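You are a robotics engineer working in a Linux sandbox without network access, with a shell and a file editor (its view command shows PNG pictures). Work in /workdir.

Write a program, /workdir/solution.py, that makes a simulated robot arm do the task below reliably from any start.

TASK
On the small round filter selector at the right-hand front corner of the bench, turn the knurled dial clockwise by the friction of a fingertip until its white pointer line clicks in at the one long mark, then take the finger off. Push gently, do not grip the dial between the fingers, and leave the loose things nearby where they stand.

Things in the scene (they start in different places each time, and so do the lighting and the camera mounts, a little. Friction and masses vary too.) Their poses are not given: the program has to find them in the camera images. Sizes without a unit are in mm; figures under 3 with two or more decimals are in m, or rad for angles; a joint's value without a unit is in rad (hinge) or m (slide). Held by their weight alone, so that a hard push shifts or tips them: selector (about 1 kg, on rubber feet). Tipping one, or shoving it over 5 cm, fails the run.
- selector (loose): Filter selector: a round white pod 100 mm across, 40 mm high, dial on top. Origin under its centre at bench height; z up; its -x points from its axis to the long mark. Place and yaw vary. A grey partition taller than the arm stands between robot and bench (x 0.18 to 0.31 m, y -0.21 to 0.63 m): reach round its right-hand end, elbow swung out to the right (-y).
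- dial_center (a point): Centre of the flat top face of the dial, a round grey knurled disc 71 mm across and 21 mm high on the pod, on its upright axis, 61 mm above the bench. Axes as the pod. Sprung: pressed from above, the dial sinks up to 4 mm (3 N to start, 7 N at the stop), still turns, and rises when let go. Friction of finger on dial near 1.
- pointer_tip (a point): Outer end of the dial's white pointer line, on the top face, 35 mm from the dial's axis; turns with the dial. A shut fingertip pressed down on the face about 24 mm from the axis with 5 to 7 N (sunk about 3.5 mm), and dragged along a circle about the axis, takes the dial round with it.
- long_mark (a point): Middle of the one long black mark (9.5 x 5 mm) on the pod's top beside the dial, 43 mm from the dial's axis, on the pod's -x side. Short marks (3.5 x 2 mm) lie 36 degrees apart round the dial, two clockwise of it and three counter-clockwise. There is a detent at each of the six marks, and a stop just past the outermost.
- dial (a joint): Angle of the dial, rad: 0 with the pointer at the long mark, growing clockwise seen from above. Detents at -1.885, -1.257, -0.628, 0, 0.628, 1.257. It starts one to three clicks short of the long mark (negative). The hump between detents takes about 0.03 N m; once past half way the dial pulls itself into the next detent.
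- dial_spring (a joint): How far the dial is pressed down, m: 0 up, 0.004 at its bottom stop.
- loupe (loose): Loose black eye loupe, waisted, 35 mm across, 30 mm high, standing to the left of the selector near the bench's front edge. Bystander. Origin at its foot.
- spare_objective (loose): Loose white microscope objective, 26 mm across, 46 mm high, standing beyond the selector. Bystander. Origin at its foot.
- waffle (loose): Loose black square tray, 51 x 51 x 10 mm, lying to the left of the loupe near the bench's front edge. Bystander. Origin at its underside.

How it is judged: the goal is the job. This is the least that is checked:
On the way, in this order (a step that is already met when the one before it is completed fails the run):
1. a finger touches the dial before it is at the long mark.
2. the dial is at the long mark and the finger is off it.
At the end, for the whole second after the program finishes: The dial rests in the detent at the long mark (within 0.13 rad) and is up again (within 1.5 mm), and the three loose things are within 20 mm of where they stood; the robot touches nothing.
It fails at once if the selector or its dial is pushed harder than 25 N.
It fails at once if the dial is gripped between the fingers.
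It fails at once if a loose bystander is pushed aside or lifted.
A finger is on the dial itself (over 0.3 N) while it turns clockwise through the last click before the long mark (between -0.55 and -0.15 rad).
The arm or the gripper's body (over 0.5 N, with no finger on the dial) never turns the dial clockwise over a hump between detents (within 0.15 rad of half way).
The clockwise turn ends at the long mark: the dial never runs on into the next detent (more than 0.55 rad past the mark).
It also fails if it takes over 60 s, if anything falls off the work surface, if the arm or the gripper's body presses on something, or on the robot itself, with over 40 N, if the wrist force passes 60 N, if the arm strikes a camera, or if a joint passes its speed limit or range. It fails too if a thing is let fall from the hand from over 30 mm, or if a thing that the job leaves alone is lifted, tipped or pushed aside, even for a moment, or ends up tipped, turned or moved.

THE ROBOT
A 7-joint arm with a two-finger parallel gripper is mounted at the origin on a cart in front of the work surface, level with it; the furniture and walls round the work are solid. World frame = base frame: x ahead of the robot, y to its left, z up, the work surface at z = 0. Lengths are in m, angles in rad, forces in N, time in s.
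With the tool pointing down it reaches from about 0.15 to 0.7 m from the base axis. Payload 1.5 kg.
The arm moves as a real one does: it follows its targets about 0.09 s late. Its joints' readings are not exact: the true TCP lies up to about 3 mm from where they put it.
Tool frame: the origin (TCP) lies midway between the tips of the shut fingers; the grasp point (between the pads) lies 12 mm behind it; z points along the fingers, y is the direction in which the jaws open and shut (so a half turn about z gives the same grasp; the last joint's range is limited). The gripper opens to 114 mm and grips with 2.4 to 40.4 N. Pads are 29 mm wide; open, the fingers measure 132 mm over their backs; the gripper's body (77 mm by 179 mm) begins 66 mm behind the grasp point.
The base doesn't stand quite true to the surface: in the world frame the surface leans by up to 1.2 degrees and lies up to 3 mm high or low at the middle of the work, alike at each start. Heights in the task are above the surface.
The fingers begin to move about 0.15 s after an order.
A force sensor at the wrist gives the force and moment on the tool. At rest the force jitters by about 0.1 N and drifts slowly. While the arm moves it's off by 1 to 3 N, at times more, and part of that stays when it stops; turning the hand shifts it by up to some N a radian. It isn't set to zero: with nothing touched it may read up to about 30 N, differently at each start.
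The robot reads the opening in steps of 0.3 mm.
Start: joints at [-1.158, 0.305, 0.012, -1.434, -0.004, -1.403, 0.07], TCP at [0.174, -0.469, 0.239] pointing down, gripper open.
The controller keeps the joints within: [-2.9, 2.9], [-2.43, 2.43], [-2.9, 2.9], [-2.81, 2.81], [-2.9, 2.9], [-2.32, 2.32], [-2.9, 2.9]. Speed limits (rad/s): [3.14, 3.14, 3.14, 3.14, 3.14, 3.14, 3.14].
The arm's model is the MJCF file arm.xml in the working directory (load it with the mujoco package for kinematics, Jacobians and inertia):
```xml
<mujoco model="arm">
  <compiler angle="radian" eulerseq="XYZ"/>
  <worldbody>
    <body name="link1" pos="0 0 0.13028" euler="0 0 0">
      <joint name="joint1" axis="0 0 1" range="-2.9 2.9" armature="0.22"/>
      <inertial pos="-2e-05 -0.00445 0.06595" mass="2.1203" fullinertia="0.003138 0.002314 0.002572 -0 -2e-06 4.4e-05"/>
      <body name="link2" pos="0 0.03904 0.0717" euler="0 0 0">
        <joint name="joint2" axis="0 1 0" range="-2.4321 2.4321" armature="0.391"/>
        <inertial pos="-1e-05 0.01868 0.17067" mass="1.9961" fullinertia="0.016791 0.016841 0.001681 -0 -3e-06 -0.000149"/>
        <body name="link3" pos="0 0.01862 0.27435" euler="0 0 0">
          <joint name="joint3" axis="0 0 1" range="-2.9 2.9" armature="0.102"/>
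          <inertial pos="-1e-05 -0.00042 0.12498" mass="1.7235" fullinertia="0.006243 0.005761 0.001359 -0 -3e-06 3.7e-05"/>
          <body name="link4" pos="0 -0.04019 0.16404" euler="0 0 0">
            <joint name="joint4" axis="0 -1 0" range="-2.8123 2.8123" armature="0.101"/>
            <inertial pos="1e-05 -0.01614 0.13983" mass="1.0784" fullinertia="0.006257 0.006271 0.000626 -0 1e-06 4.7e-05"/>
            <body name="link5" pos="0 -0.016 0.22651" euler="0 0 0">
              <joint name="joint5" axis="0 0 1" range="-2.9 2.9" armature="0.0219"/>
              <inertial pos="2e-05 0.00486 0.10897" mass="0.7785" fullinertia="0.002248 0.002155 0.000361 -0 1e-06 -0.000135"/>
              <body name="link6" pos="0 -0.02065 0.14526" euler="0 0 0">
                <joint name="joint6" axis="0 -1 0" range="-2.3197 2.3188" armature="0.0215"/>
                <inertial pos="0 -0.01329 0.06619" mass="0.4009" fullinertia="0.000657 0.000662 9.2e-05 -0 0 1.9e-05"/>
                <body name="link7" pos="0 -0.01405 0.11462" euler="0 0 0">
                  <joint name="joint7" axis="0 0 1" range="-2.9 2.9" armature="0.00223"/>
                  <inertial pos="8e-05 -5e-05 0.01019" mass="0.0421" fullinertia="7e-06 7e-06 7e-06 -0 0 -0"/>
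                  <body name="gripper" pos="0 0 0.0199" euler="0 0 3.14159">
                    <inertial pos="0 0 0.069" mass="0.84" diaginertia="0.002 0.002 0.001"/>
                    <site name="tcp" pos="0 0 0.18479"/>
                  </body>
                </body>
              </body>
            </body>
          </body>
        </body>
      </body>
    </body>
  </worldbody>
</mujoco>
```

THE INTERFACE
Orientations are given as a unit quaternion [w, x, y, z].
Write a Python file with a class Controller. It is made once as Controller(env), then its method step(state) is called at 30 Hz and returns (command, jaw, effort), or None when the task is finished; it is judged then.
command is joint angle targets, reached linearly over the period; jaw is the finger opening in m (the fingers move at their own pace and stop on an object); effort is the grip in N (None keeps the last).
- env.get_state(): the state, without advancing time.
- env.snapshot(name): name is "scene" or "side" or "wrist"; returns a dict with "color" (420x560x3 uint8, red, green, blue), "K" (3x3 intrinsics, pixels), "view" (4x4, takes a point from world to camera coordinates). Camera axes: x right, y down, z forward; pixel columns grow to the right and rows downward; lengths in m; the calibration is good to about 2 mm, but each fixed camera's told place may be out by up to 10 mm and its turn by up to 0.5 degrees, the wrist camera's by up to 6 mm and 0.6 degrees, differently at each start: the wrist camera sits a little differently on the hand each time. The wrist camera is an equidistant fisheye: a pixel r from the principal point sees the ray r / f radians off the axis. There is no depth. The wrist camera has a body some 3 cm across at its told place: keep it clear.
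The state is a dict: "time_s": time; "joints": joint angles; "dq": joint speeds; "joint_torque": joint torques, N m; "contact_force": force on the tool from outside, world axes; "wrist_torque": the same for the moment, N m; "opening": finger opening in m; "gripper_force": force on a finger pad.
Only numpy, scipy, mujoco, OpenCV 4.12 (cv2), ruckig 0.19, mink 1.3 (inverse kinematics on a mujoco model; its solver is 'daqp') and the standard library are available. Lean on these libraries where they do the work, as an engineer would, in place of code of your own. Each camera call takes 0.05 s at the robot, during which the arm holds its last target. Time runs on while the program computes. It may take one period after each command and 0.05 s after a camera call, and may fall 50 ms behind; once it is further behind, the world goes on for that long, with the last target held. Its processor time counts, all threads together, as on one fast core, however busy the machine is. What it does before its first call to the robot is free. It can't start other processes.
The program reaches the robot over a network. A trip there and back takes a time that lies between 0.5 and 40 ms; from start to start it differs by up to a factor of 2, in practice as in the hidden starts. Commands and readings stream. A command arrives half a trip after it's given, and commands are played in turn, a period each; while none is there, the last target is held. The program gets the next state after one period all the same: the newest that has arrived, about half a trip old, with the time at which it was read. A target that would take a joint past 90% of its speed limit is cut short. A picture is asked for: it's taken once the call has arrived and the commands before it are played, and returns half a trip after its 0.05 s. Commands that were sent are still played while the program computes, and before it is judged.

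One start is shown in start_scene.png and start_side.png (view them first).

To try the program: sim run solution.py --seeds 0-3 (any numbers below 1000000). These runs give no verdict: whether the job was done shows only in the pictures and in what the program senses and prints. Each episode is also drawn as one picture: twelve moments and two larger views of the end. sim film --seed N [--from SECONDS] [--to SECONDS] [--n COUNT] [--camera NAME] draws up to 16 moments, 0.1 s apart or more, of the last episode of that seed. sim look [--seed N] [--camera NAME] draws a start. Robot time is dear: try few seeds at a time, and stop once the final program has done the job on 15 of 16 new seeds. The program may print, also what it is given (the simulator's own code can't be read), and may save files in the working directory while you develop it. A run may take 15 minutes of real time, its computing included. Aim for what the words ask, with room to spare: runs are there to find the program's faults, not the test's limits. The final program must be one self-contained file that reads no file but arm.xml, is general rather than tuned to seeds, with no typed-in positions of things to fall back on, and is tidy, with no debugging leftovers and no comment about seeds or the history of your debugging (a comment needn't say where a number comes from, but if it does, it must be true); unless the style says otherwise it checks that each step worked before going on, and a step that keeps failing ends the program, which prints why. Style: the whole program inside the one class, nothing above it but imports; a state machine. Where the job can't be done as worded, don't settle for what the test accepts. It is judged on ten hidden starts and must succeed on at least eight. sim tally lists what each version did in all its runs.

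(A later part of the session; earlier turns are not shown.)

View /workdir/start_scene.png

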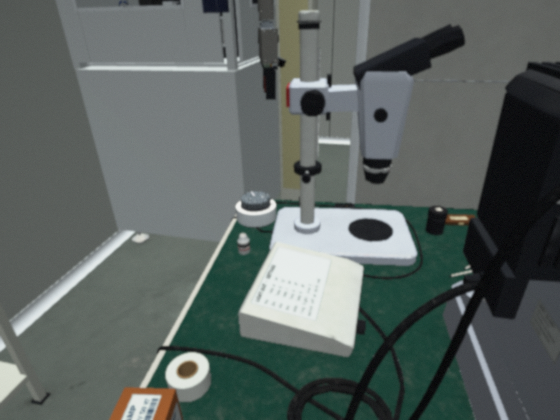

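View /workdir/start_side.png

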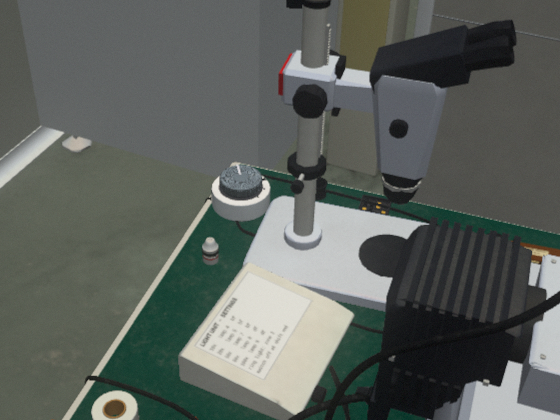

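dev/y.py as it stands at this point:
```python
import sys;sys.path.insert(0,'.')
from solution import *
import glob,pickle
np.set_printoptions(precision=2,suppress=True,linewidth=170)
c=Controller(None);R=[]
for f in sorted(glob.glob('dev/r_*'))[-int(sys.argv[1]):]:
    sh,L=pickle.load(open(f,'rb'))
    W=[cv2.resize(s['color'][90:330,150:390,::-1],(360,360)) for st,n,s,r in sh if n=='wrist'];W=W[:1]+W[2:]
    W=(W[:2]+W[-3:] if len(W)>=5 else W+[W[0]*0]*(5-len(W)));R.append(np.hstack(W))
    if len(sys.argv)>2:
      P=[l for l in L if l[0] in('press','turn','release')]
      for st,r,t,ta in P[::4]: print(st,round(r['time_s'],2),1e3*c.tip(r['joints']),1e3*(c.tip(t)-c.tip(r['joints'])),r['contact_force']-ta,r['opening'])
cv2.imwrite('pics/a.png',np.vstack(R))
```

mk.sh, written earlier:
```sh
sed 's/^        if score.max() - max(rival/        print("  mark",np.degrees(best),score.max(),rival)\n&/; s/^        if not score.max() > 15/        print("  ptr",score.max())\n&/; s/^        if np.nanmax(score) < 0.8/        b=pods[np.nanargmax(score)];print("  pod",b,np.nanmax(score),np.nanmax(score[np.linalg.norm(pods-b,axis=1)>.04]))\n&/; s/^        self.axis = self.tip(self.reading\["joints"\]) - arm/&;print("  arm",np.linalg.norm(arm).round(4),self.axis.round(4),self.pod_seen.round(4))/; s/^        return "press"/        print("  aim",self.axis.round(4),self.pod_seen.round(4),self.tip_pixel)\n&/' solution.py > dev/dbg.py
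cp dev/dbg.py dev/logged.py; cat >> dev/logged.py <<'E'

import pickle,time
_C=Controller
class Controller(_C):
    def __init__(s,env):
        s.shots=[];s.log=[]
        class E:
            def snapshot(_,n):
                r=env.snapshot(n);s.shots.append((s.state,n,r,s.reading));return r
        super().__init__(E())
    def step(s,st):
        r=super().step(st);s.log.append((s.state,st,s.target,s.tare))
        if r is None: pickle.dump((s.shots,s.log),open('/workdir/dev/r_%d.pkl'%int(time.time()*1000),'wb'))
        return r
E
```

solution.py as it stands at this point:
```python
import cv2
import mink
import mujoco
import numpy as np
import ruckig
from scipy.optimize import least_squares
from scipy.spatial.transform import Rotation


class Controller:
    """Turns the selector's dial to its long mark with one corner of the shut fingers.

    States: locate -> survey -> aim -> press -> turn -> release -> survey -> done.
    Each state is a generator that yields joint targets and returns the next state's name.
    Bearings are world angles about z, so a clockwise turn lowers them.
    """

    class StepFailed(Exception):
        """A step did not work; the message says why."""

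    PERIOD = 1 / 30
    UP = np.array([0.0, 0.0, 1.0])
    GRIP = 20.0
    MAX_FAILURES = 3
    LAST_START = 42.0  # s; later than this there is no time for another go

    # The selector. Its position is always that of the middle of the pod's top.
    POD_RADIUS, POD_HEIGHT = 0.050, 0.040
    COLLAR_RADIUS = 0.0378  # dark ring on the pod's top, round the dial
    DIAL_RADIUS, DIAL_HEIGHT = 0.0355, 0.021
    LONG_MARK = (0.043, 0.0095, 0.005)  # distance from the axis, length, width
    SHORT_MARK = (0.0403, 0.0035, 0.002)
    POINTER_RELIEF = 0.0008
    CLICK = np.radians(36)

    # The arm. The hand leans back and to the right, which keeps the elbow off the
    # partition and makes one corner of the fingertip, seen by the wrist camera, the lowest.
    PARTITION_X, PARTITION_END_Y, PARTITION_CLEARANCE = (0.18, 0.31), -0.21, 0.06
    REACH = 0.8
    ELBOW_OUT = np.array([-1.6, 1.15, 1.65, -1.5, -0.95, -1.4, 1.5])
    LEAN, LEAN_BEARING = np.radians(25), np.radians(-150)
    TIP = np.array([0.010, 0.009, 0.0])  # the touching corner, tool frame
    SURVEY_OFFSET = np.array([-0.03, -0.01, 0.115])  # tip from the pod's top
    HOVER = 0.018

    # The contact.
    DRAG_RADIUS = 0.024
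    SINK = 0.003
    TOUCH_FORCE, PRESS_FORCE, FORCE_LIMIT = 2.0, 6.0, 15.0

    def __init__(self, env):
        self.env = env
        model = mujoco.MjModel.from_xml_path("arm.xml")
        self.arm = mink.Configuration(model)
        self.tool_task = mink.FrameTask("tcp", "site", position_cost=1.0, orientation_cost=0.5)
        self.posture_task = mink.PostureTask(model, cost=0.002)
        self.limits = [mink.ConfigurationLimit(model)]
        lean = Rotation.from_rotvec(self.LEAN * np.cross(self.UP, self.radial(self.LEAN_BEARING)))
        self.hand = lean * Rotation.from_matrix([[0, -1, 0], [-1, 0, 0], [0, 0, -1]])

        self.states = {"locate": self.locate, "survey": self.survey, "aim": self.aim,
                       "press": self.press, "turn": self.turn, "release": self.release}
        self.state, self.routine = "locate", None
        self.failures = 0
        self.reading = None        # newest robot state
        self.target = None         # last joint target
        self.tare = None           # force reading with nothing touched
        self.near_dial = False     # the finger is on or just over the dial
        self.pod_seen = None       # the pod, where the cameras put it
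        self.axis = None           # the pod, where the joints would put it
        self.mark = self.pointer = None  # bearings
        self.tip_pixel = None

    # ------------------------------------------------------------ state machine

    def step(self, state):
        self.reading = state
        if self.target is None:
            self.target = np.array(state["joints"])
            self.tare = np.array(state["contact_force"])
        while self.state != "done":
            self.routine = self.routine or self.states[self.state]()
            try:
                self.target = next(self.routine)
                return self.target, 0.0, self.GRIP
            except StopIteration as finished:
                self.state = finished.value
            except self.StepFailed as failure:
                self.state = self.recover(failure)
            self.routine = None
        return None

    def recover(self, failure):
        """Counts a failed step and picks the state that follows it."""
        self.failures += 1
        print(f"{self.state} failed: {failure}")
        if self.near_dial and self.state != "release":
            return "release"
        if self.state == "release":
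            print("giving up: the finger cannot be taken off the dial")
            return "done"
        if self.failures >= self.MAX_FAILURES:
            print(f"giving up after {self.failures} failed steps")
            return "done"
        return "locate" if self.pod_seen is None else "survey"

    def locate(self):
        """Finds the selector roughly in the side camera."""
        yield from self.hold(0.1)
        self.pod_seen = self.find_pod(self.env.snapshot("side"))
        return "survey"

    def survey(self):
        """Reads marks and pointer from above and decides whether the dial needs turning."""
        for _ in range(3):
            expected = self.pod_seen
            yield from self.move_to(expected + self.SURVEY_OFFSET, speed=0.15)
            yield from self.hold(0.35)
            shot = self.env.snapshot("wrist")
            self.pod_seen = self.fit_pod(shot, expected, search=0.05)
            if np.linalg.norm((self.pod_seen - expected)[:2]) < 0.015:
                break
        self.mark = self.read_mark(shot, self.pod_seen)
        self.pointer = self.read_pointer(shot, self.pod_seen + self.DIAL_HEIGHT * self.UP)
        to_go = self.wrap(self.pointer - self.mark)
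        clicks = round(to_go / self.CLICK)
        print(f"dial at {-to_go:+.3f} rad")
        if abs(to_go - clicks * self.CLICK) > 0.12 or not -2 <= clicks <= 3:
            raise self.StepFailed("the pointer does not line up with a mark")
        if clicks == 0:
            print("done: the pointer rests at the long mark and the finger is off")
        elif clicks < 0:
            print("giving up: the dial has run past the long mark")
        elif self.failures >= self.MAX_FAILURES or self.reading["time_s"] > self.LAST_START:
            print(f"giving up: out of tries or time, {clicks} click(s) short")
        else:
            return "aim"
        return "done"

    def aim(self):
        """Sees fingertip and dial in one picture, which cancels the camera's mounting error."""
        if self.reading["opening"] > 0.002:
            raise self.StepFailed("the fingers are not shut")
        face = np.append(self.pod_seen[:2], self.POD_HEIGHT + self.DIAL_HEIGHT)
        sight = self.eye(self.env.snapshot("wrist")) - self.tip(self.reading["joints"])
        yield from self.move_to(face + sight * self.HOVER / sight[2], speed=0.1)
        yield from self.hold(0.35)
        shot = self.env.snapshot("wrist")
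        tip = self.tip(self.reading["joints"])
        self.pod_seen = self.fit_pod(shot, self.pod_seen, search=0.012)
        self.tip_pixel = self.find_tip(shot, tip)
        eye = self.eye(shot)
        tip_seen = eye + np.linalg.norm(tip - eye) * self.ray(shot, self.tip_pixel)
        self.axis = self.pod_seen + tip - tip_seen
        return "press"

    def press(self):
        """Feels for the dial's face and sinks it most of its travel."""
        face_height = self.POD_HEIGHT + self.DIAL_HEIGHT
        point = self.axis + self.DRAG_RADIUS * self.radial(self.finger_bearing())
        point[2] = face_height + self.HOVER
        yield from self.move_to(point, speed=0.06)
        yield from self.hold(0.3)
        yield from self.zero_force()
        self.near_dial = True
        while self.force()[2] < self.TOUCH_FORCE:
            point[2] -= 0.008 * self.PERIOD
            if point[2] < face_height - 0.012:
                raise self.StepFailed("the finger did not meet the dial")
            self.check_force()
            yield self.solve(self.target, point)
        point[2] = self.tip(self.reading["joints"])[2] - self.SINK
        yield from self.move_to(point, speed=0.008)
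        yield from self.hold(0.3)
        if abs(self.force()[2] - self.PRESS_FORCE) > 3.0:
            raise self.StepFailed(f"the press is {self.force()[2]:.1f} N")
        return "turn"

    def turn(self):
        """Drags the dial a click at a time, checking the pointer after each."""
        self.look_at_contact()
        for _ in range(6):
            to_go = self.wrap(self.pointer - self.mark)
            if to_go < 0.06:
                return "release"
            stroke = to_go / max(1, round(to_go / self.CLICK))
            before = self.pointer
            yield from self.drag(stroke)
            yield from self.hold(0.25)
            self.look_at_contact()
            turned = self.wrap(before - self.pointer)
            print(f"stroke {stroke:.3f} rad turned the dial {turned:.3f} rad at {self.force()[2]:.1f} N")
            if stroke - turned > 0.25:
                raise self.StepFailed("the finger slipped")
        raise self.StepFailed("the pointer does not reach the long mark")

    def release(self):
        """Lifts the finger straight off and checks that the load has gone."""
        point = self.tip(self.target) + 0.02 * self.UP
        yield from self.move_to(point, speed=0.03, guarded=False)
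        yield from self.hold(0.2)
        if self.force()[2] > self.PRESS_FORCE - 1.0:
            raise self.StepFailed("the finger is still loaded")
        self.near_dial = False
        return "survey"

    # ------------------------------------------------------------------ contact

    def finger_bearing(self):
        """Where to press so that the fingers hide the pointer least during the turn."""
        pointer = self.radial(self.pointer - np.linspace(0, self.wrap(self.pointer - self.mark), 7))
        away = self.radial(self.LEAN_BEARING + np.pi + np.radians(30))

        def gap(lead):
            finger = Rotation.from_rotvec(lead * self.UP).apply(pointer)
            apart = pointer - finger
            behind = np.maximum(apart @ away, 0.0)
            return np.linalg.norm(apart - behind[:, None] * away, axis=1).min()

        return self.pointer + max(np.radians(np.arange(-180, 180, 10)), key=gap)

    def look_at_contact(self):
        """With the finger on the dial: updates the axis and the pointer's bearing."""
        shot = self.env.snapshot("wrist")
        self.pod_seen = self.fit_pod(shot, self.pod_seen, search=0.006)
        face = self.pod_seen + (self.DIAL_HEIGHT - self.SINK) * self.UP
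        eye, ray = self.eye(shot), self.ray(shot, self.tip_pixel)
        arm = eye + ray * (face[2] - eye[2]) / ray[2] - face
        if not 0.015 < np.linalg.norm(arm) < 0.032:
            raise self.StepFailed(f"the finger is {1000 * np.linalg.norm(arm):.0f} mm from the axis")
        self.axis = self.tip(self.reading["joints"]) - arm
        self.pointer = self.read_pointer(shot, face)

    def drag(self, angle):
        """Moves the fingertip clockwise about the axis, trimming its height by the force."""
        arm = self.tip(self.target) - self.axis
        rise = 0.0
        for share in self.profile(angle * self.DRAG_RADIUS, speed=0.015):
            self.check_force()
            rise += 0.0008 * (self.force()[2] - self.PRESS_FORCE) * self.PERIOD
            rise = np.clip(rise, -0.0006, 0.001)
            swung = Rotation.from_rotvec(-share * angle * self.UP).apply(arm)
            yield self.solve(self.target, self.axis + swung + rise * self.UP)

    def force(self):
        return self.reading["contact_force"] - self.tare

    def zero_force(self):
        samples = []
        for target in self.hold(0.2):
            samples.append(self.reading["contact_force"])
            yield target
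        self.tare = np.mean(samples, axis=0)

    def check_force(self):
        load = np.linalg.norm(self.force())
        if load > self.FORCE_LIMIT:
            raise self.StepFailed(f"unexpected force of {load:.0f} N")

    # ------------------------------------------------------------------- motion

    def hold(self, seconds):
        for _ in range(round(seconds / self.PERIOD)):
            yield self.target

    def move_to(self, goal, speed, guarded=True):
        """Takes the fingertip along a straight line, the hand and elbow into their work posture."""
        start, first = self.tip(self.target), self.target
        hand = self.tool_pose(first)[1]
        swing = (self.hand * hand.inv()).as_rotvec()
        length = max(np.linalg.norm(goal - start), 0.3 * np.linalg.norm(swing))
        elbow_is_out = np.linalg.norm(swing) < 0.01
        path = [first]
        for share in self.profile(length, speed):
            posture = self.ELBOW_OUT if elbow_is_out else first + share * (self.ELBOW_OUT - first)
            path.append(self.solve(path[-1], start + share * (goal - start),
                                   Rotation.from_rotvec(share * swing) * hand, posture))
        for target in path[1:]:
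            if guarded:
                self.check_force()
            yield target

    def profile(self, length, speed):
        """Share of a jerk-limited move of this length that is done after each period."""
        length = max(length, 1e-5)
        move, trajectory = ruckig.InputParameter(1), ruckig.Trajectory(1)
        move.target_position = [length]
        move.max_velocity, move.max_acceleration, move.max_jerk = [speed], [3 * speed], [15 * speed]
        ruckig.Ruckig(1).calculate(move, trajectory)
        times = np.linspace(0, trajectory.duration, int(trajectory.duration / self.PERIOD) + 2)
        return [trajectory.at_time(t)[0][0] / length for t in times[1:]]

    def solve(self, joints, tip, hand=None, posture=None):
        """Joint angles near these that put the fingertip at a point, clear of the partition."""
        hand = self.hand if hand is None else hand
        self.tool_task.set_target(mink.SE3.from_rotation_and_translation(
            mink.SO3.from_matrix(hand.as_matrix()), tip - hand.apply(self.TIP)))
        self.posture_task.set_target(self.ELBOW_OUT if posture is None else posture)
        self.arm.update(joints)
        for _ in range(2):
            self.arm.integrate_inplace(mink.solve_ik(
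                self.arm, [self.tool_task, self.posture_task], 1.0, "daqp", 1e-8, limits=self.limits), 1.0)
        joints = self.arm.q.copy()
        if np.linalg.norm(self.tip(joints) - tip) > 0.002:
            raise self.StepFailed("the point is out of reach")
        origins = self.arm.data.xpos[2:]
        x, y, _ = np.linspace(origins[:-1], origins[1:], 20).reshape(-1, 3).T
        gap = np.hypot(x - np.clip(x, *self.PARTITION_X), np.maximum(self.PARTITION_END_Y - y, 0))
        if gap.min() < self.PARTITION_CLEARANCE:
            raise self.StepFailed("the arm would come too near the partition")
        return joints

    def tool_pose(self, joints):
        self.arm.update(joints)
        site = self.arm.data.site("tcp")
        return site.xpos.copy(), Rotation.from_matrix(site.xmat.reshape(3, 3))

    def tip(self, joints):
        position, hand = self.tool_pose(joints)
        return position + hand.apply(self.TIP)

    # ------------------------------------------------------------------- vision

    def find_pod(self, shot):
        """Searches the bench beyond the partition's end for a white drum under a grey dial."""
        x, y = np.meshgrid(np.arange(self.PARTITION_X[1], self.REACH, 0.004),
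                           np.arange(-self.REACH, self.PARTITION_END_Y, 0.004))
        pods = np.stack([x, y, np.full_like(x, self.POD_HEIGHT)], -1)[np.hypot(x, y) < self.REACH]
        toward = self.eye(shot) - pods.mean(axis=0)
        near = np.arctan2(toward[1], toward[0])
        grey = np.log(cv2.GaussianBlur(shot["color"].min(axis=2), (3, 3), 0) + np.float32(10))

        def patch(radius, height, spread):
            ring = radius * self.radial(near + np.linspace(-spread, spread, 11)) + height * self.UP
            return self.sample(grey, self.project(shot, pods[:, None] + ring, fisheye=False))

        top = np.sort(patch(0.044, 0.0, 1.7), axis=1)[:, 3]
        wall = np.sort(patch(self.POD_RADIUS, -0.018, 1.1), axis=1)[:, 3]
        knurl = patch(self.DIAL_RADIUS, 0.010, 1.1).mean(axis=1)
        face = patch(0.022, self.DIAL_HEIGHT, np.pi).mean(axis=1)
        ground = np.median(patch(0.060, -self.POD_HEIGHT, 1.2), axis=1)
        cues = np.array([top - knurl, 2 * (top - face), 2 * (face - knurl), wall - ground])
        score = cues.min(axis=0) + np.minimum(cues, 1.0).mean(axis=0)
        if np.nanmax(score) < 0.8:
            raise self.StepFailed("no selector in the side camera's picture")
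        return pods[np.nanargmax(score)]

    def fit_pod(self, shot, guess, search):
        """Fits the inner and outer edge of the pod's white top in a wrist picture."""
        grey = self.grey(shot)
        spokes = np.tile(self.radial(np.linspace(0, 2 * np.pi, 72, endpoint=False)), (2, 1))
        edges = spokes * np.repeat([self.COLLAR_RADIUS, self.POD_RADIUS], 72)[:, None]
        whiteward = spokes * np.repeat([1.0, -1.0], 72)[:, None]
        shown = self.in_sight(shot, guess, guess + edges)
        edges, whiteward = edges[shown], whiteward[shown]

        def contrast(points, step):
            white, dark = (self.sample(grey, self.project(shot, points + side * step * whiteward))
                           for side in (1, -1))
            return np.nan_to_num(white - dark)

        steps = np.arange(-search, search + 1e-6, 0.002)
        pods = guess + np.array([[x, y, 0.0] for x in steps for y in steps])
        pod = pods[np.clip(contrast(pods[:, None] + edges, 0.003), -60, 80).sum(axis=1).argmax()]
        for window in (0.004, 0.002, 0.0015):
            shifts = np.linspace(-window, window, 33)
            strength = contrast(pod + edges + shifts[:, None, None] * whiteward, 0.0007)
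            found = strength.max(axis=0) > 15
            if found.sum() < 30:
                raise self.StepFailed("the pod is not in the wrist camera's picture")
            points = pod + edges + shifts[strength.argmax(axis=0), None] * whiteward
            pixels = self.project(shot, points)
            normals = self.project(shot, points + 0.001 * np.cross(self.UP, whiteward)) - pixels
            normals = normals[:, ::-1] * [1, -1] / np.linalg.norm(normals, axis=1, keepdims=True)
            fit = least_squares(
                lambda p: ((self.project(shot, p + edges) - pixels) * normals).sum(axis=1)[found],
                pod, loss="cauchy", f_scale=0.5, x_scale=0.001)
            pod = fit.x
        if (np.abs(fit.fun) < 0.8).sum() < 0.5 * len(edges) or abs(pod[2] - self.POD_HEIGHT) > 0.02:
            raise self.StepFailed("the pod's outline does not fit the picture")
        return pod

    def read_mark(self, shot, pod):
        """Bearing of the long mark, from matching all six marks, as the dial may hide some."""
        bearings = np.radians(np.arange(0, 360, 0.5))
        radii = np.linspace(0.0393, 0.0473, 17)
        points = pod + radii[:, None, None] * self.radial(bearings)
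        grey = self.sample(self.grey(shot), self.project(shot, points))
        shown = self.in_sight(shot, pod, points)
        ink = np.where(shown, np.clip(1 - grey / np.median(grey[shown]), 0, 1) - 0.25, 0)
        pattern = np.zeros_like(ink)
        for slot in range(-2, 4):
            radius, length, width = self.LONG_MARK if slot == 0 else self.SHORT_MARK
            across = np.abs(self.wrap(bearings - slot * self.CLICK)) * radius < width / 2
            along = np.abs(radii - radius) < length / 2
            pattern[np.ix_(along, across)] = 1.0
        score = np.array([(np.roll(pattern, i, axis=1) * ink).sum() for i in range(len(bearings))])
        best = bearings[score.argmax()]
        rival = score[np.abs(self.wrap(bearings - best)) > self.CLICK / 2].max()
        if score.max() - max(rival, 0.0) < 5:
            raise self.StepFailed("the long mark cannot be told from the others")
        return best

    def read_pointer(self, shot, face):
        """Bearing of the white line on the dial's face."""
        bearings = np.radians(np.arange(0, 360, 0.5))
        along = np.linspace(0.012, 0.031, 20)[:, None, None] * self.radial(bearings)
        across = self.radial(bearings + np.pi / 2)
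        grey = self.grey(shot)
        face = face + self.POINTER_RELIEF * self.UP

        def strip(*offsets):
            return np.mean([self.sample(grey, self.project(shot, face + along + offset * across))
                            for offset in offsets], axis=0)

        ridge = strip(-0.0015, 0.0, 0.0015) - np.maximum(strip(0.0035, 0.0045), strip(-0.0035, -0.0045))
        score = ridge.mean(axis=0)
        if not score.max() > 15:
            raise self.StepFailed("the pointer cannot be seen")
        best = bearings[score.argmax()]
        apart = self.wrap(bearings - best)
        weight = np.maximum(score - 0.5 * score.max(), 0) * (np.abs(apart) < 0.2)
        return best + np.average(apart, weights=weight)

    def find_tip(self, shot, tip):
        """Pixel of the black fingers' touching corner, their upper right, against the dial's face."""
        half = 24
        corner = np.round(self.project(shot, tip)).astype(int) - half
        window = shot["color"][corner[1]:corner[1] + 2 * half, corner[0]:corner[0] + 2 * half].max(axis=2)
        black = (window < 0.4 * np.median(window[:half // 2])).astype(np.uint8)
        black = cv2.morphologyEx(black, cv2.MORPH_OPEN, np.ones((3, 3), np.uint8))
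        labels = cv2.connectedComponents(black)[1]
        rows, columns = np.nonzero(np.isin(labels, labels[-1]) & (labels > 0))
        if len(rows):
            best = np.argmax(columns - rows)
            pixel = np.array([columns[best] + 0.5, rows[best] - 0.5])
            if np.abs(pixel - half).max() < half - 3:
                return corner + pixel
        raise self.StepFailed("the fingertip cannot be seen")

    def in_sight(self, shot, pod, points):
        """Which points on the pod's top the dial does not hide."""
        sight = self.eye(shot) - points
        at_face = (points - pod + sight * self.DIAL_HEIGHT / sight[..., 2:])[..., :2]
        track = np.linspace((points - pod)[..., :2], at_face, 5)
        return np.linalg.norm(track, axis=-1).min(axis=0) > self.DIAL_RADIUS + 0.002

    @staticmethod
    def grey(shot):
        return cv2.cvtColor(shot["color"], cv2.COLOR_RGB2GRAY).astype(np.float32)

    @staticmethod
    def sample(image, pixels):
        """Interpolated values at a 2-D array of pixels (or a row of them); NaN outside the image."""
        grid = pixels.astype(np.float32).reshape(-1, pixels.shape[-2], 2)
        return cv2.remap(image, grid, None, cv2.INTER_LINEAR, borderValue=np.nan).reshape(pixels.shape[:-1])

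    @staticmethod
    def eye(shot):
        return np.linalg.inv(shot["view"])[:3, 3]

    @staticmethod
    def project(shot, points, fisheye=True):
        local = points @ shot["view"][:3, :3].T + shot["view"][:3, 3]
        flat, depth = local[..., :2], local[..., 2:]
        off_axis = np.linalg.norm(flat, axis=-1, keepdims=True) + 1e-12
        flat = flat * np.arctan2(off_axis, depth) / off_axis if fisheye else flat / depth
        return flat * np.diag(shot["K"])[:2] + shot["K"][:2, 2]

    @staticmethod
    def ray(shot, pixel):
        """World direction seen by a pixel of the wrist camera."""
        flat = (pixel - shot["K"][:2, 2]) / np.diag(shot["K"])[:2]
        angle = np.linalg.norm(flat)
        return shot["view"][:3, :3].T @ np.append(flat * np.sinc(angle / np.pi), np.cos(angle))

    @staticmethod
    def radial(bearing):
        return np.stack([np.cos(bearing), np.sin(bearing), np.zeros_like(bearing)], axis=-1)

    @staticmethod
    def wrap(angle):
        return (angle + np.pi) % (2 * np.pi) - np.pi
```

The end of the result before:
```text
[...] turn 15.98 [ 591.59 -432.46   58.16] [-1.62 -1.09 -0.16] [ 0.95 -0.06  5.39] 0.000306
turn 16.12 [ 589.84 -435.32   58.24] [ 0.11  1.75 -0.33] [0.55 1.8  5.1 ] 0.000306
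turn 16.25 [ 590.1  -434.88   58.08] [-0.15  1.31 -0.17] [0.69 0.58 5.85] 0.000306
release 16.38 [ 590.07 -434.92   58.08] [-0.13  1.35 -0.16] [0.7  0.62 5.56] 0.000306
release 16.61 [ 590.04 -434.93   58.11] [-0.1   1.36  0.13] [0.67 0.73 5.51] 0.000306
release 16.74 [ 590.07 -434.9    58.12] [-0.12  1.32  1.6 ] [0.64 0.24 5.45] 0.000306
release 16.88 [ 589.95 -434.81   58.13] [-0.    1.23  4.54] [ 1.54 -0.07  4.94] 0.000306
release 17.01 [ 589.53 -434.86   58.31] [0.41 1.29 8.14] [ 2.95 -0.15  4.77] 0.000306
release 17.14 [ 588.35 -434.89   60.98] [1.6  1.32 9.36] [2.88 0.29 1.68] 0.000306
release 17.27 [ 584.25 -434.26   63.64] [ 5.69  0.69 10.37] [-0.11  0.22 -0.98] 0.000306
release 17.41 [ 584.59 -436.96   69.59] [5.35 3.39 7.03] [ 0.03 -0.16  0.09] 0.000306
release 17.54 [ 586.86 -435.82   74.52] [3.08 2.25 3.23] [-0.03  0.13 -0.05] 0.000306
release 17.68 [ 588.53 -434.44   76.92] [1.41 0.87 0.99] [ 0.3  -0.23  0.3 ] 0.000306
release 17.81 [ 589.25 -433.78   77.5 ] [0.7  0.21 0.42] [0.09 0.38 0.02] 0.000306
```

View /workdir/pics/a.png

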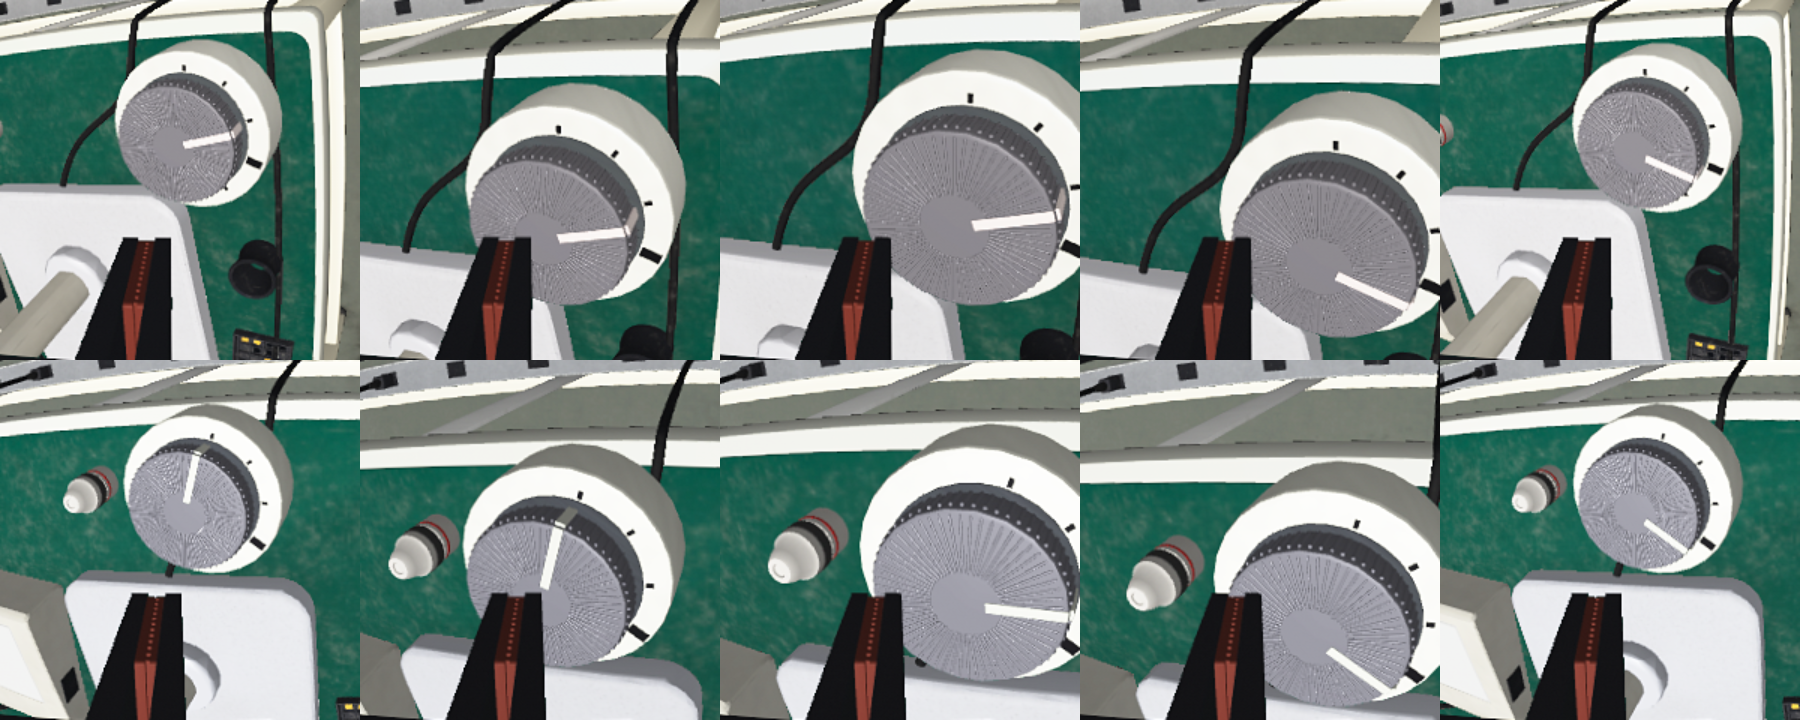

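```bash
cd /workdir; sim film --seed 3 --from 7 --to 11 --n 2 --camera scene;  sim film --seed 3 --from 7 --to 11 --n 2 --camera side
python3 - <<'E'
s=open('solution.py').read()
def rep(a,b):
    global s
    assert s.count(a)==1,a
    s=s.replace(a,b)
rep("    SINK = 0.003\n","    PRESS_DEPTH = 0.0038  # ordered travel from the first touch; the arm gives a little\n    SINK = 0.003\n    CREEP = 0.008  # m/s; slow, as the joints stick and then jump\n")
rep("[2] - self.SINK\n","[2] - self.PRESS_DEPTH\n")
rep("point[2] -= 0.008 * self.PERIOD","point[2] -= self.CREEP * self.PERIOD")
rep("self.move_to(point, speed=0.008)\n        yield from self.hold(0.3)","self.move_to(point, speed=self.CREEP)\n        yield from self.hold(0.5)")
rep("self.DRAG_RADIUS, speed=0.015)","self.DRAG_RADIUS, speed=self.CREEP)")
rep("rise += 0.0008 *","rise += 0.0004 *")
rep("np.clip(rise, -0.0006, 0.001)","np.clip(rise, -0.0004, 0.001)")
rep("yield from self.hold(0.25)","yield from self.hold(0.4)")
rep('''checks that the load has gone."""
        point = self.tip(self.target) + 0.02 * self.UP
        yield from self.move_to(point, speed=0.03, guarded=False)
        yield from self.hold(0.2)
        if self.force()[2] > self.PRESS_FORCE - 1.0:
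            raise self.StepFailed("the finger is still loaded")
''','''checks that it is clear of the risen dial."""
        pressed = self.tip(self.reading["joints"])[2]
        yield from self.move_to(self.tip(self.target) + 0.012 * self.UP, speed=self.CREEP, guarded=False)
        yield from self.move_to(self.tip(self.target) + 0.010 * self.UP, speed=0.03, guarded=False)
        yield from self.hold(0.2)
        if self.tip(self.reading["joints"])[2] - pressed < 0.01:
            raise self.StepFailed("the finger did not rise")
''')
rep("        self.tip_pixel = None\n","        self.tip_pixel = None      # the touching corner in the wrist camera\n        self.tip_range = None      # its distance from that camera\n")
rep("""        tip_seen = eye + np.linalg.norm(tip - eye) * self.ray(shot, self.tip_pixel)
""","""        self.tip_range = self.tip_range or np.linalg.norm(tip - eye)
        tip_seen = eye + self.tip_range * self.ray(shot, self.tip_pixel)
""")
rep("""        arm = eye + ray * (face[2] - eye[2]) / ray[2] - face
        if not 0.015 < np.linalg.norm(arm) < 0.032:""","""        self.tip_range = (face[2] - eye[2]) / ray[2]
        arm = eye + self.tip_range * ray - face
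        if abs(np.linalg.norm(arm) - self.DRAG_RADIUS) > 0.007:""")
rep("LAST_START = 42.0 ","LAST_START = 34.0 ")
rep("        self.pod_seen = None       # the pod, where the cameras put it\n        self.axis = None           # the pod, where the joints would put it","        self.pod_seen = None       # the pod, where the cameras put it\n        self.axis = None           # a point on the dial's axis, where the joints would put it")
open('solution.py','w').write(s)
E
sh dev/mk.sh; sim run dev/logged.py --seeds 8,11,22,5; python3 dev/y.py 4; ls -t pics | head -8
```

```text
picture: /workdir/pics/part_1_3.png
picture: /workdir/pics/part_2_3.png
seed 8: ran (25.65 s)
  peaks (forces smoothed over 0.04 s; joint_speed as a share of its limit): {'wrist_N': 7.18, 'joint_speed': 0.32}
  printed:
      pod [ 0.53  -0.424  0.04 ] 1.2556593 0.412457
      mark 127.50000000000001 111.51174 22.992344
      ptr 74.27427
    dial at -1.918 rad
      aim [ 0.5356 -0.415   0.0411] [ 0.5379 -0.416   0.0415] [266.5 247.5]
      arm 0.0249 [ 0.5358 -0.4157  0.0591] [ 0.5381 -0.4166  0.0415]
      ptr 73.87946
      arm 0.0247 [ 0.5357 -0.4154  0.0589] [ 0.5378 -0.4166  0.0417]
      ptr 75.49373
    stroke 0.636 rad turned the dial 0.636 rad at 5.1 N
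      arm 0.025 [ 0.5358 -0.4149  0.0587] [ 0.5376 -0.4165  0.042 ]
      ptr 75.12755
    stroke 0.636 rad turned the dial 0.638 rad at 5.1 N
      arm 0.0253 [ 0.5361 -0.4141  0.0582] [ 0.5376 -0.4163  0.0423]
      ptr 76.338486
    stroke 0.635 rad turned the dial 0.612 rad at 6.2 N
      mark 127.50000000000001 108.107254 24.630993
      ptr 65.232994
    dial at +0.026 rad
    done: the pointer rests at the long mark and the finger is off
seed 11: ran (26.92 s)
  peaks (forces smoothed over 0.04 s; joint_speed as a share of its limit): {'wrist_N': 6.75, 'joint_speed': 0.29}
  printed:
      pod [ 0.554 -0.432  0.04 ] 1.3164413 0.51460344
      mark 138.0 139.19342 36.331596
      ptr 99.98319
    dial at -1.916 rad
      aim [ 0.5441 -0.4177  0.0377] [ 0.5426 -0.4171  0.0375] [273.5 250.5]
      arm 0.0276 [ 0.543  -0.4209  0.0591] [ 0.5429 -0.4179  0.0376]
      ptr 110.34302
      arm 0.0275 [ 0.5429 -0.4205  0.0587] [ 0.5425 -0.4179  0.0379]
      ptr 118.66229
    stroke 0.638 rad turned the dial 0.645 rad at 5.5 N
      arm 0.0277 [ 0.5429 -0.4199  0.0586] [ 0.5423 -0.4179  0.0385]
      ptr 116.74565
    stroke 0.635 rad turned the dial 0.624 rad at 5.6 N
      arm 0.0283 [ 0.5432 -0.419   0.0581] [ 0.5422 -0.4175  0.0387]
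      ptr 110.79531
    stroke 0.646 rad turned the dial 0.623 rad at 6.2 N
      mark 138.0 134.23714 36.931957
      ptr 103.75956
    dial at +0.027 rad
    done: the pointer rests at the long mark and the finger is off
seed 22: ran (19.43 s)
  peaks (forces smoothed over 0.04 s; joint_speed as a share of its limit): {'wrist_N': 6.48, 'joint_speed': 0.36}
  printed:
      pod [ 0.506 -0.428  0.04 ] 1.5050269 0.47554058
      mark 188.0 150.82475 29.377748
      ptr 94.13252
    dial at -0.632 rad
      aim [ 0.5178 -0.4202  0.0385] [ 0.5176 -0.4215  0.0375] [271.5 246.5]
      arm 0.0269 [ 0.5167 -0.4227  0.0592] [ 0.5176 -0.4223  0.038 ]
      ptr 91.86112
      arm 0.0267 [ 0.5167 -0.4221  0.0588] [ 0.5173 -0.4222  0.0382]
      ptr 92.52871
    stroke 0.622 rad turned the dial 0.626 rad at 5.3 N
      mark 188.0 159.00543 28.815807
      ptr 93.833954
    dial at +0.018 rad
    done: the pointer rests at the long mark and the finger is off
seed 5: ran (25.34 s)
  peaks (forces smoothed over 0.04 s; joint_speed as a share of its limit): {'wrist_N': 8.14, 'joint_speed': 0.39}
  printed:
      pod [ 0.494 -0.424  0.04 ] 1.883272 0.58209527
      mark 245.00000000000003 154.14896 19.144869
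      ptr 73.68463
    dial at -1.886 rad
      aim [ 0.4933 -0.4178  0.0402] [ 0.4938 -0.4245  0.0356] [272.5 234.5]
      arm 0.0244 [ 0.4929 -0.4193  0.06  ] [ 0.4941 -0.4249  0.0357]
      ptr 78.00861
      arm 0.0243 [ 0.4929 -0.4193  0.0597] [ 0.494  -0.4251  0.0357]
      ptr 75.121635
    stroke 0.629 rad turned the dial 0.596 rad at 4.7 N
      arm 0.0247 [ 0.4927 -0.4194  0.0597] [ 0.4938 -0.4252  0.0358]
      ptr 73.868515
    stroke 0.646 rad turned the dial 0.603 rad at 5.1 N
      arm 0.0248 [ 0.4927 -0.419   0.0594] [ 0.4935 -0.4253  0.0361]
      ptr 77.89265
    stroke 0.688 rad turned the dial 0.658 rad at 5.0 N
      mark 245.00000000000003 156.32498 17.946228
      ptr 70.78324
    dial at -0.022 rad
    done: the pointer rests at the long mark and the finger is off
seed 5 drawn, picture: /workdir/pics/film_12_5.png
seed 8 drawn, picture: /workdir/pics/film_12_8.png
seed 11 drawn, picture: /workdir/pics/film_12_11.png
seed 22 drawn, picture: /workdir/pics/film_12_22.png
4 run
a.png
film_12_22.png
film_12_11.png
film_12_8.png
film_12_5.png
part_2_3.png
part_1_3.png
film_8_10.png
```

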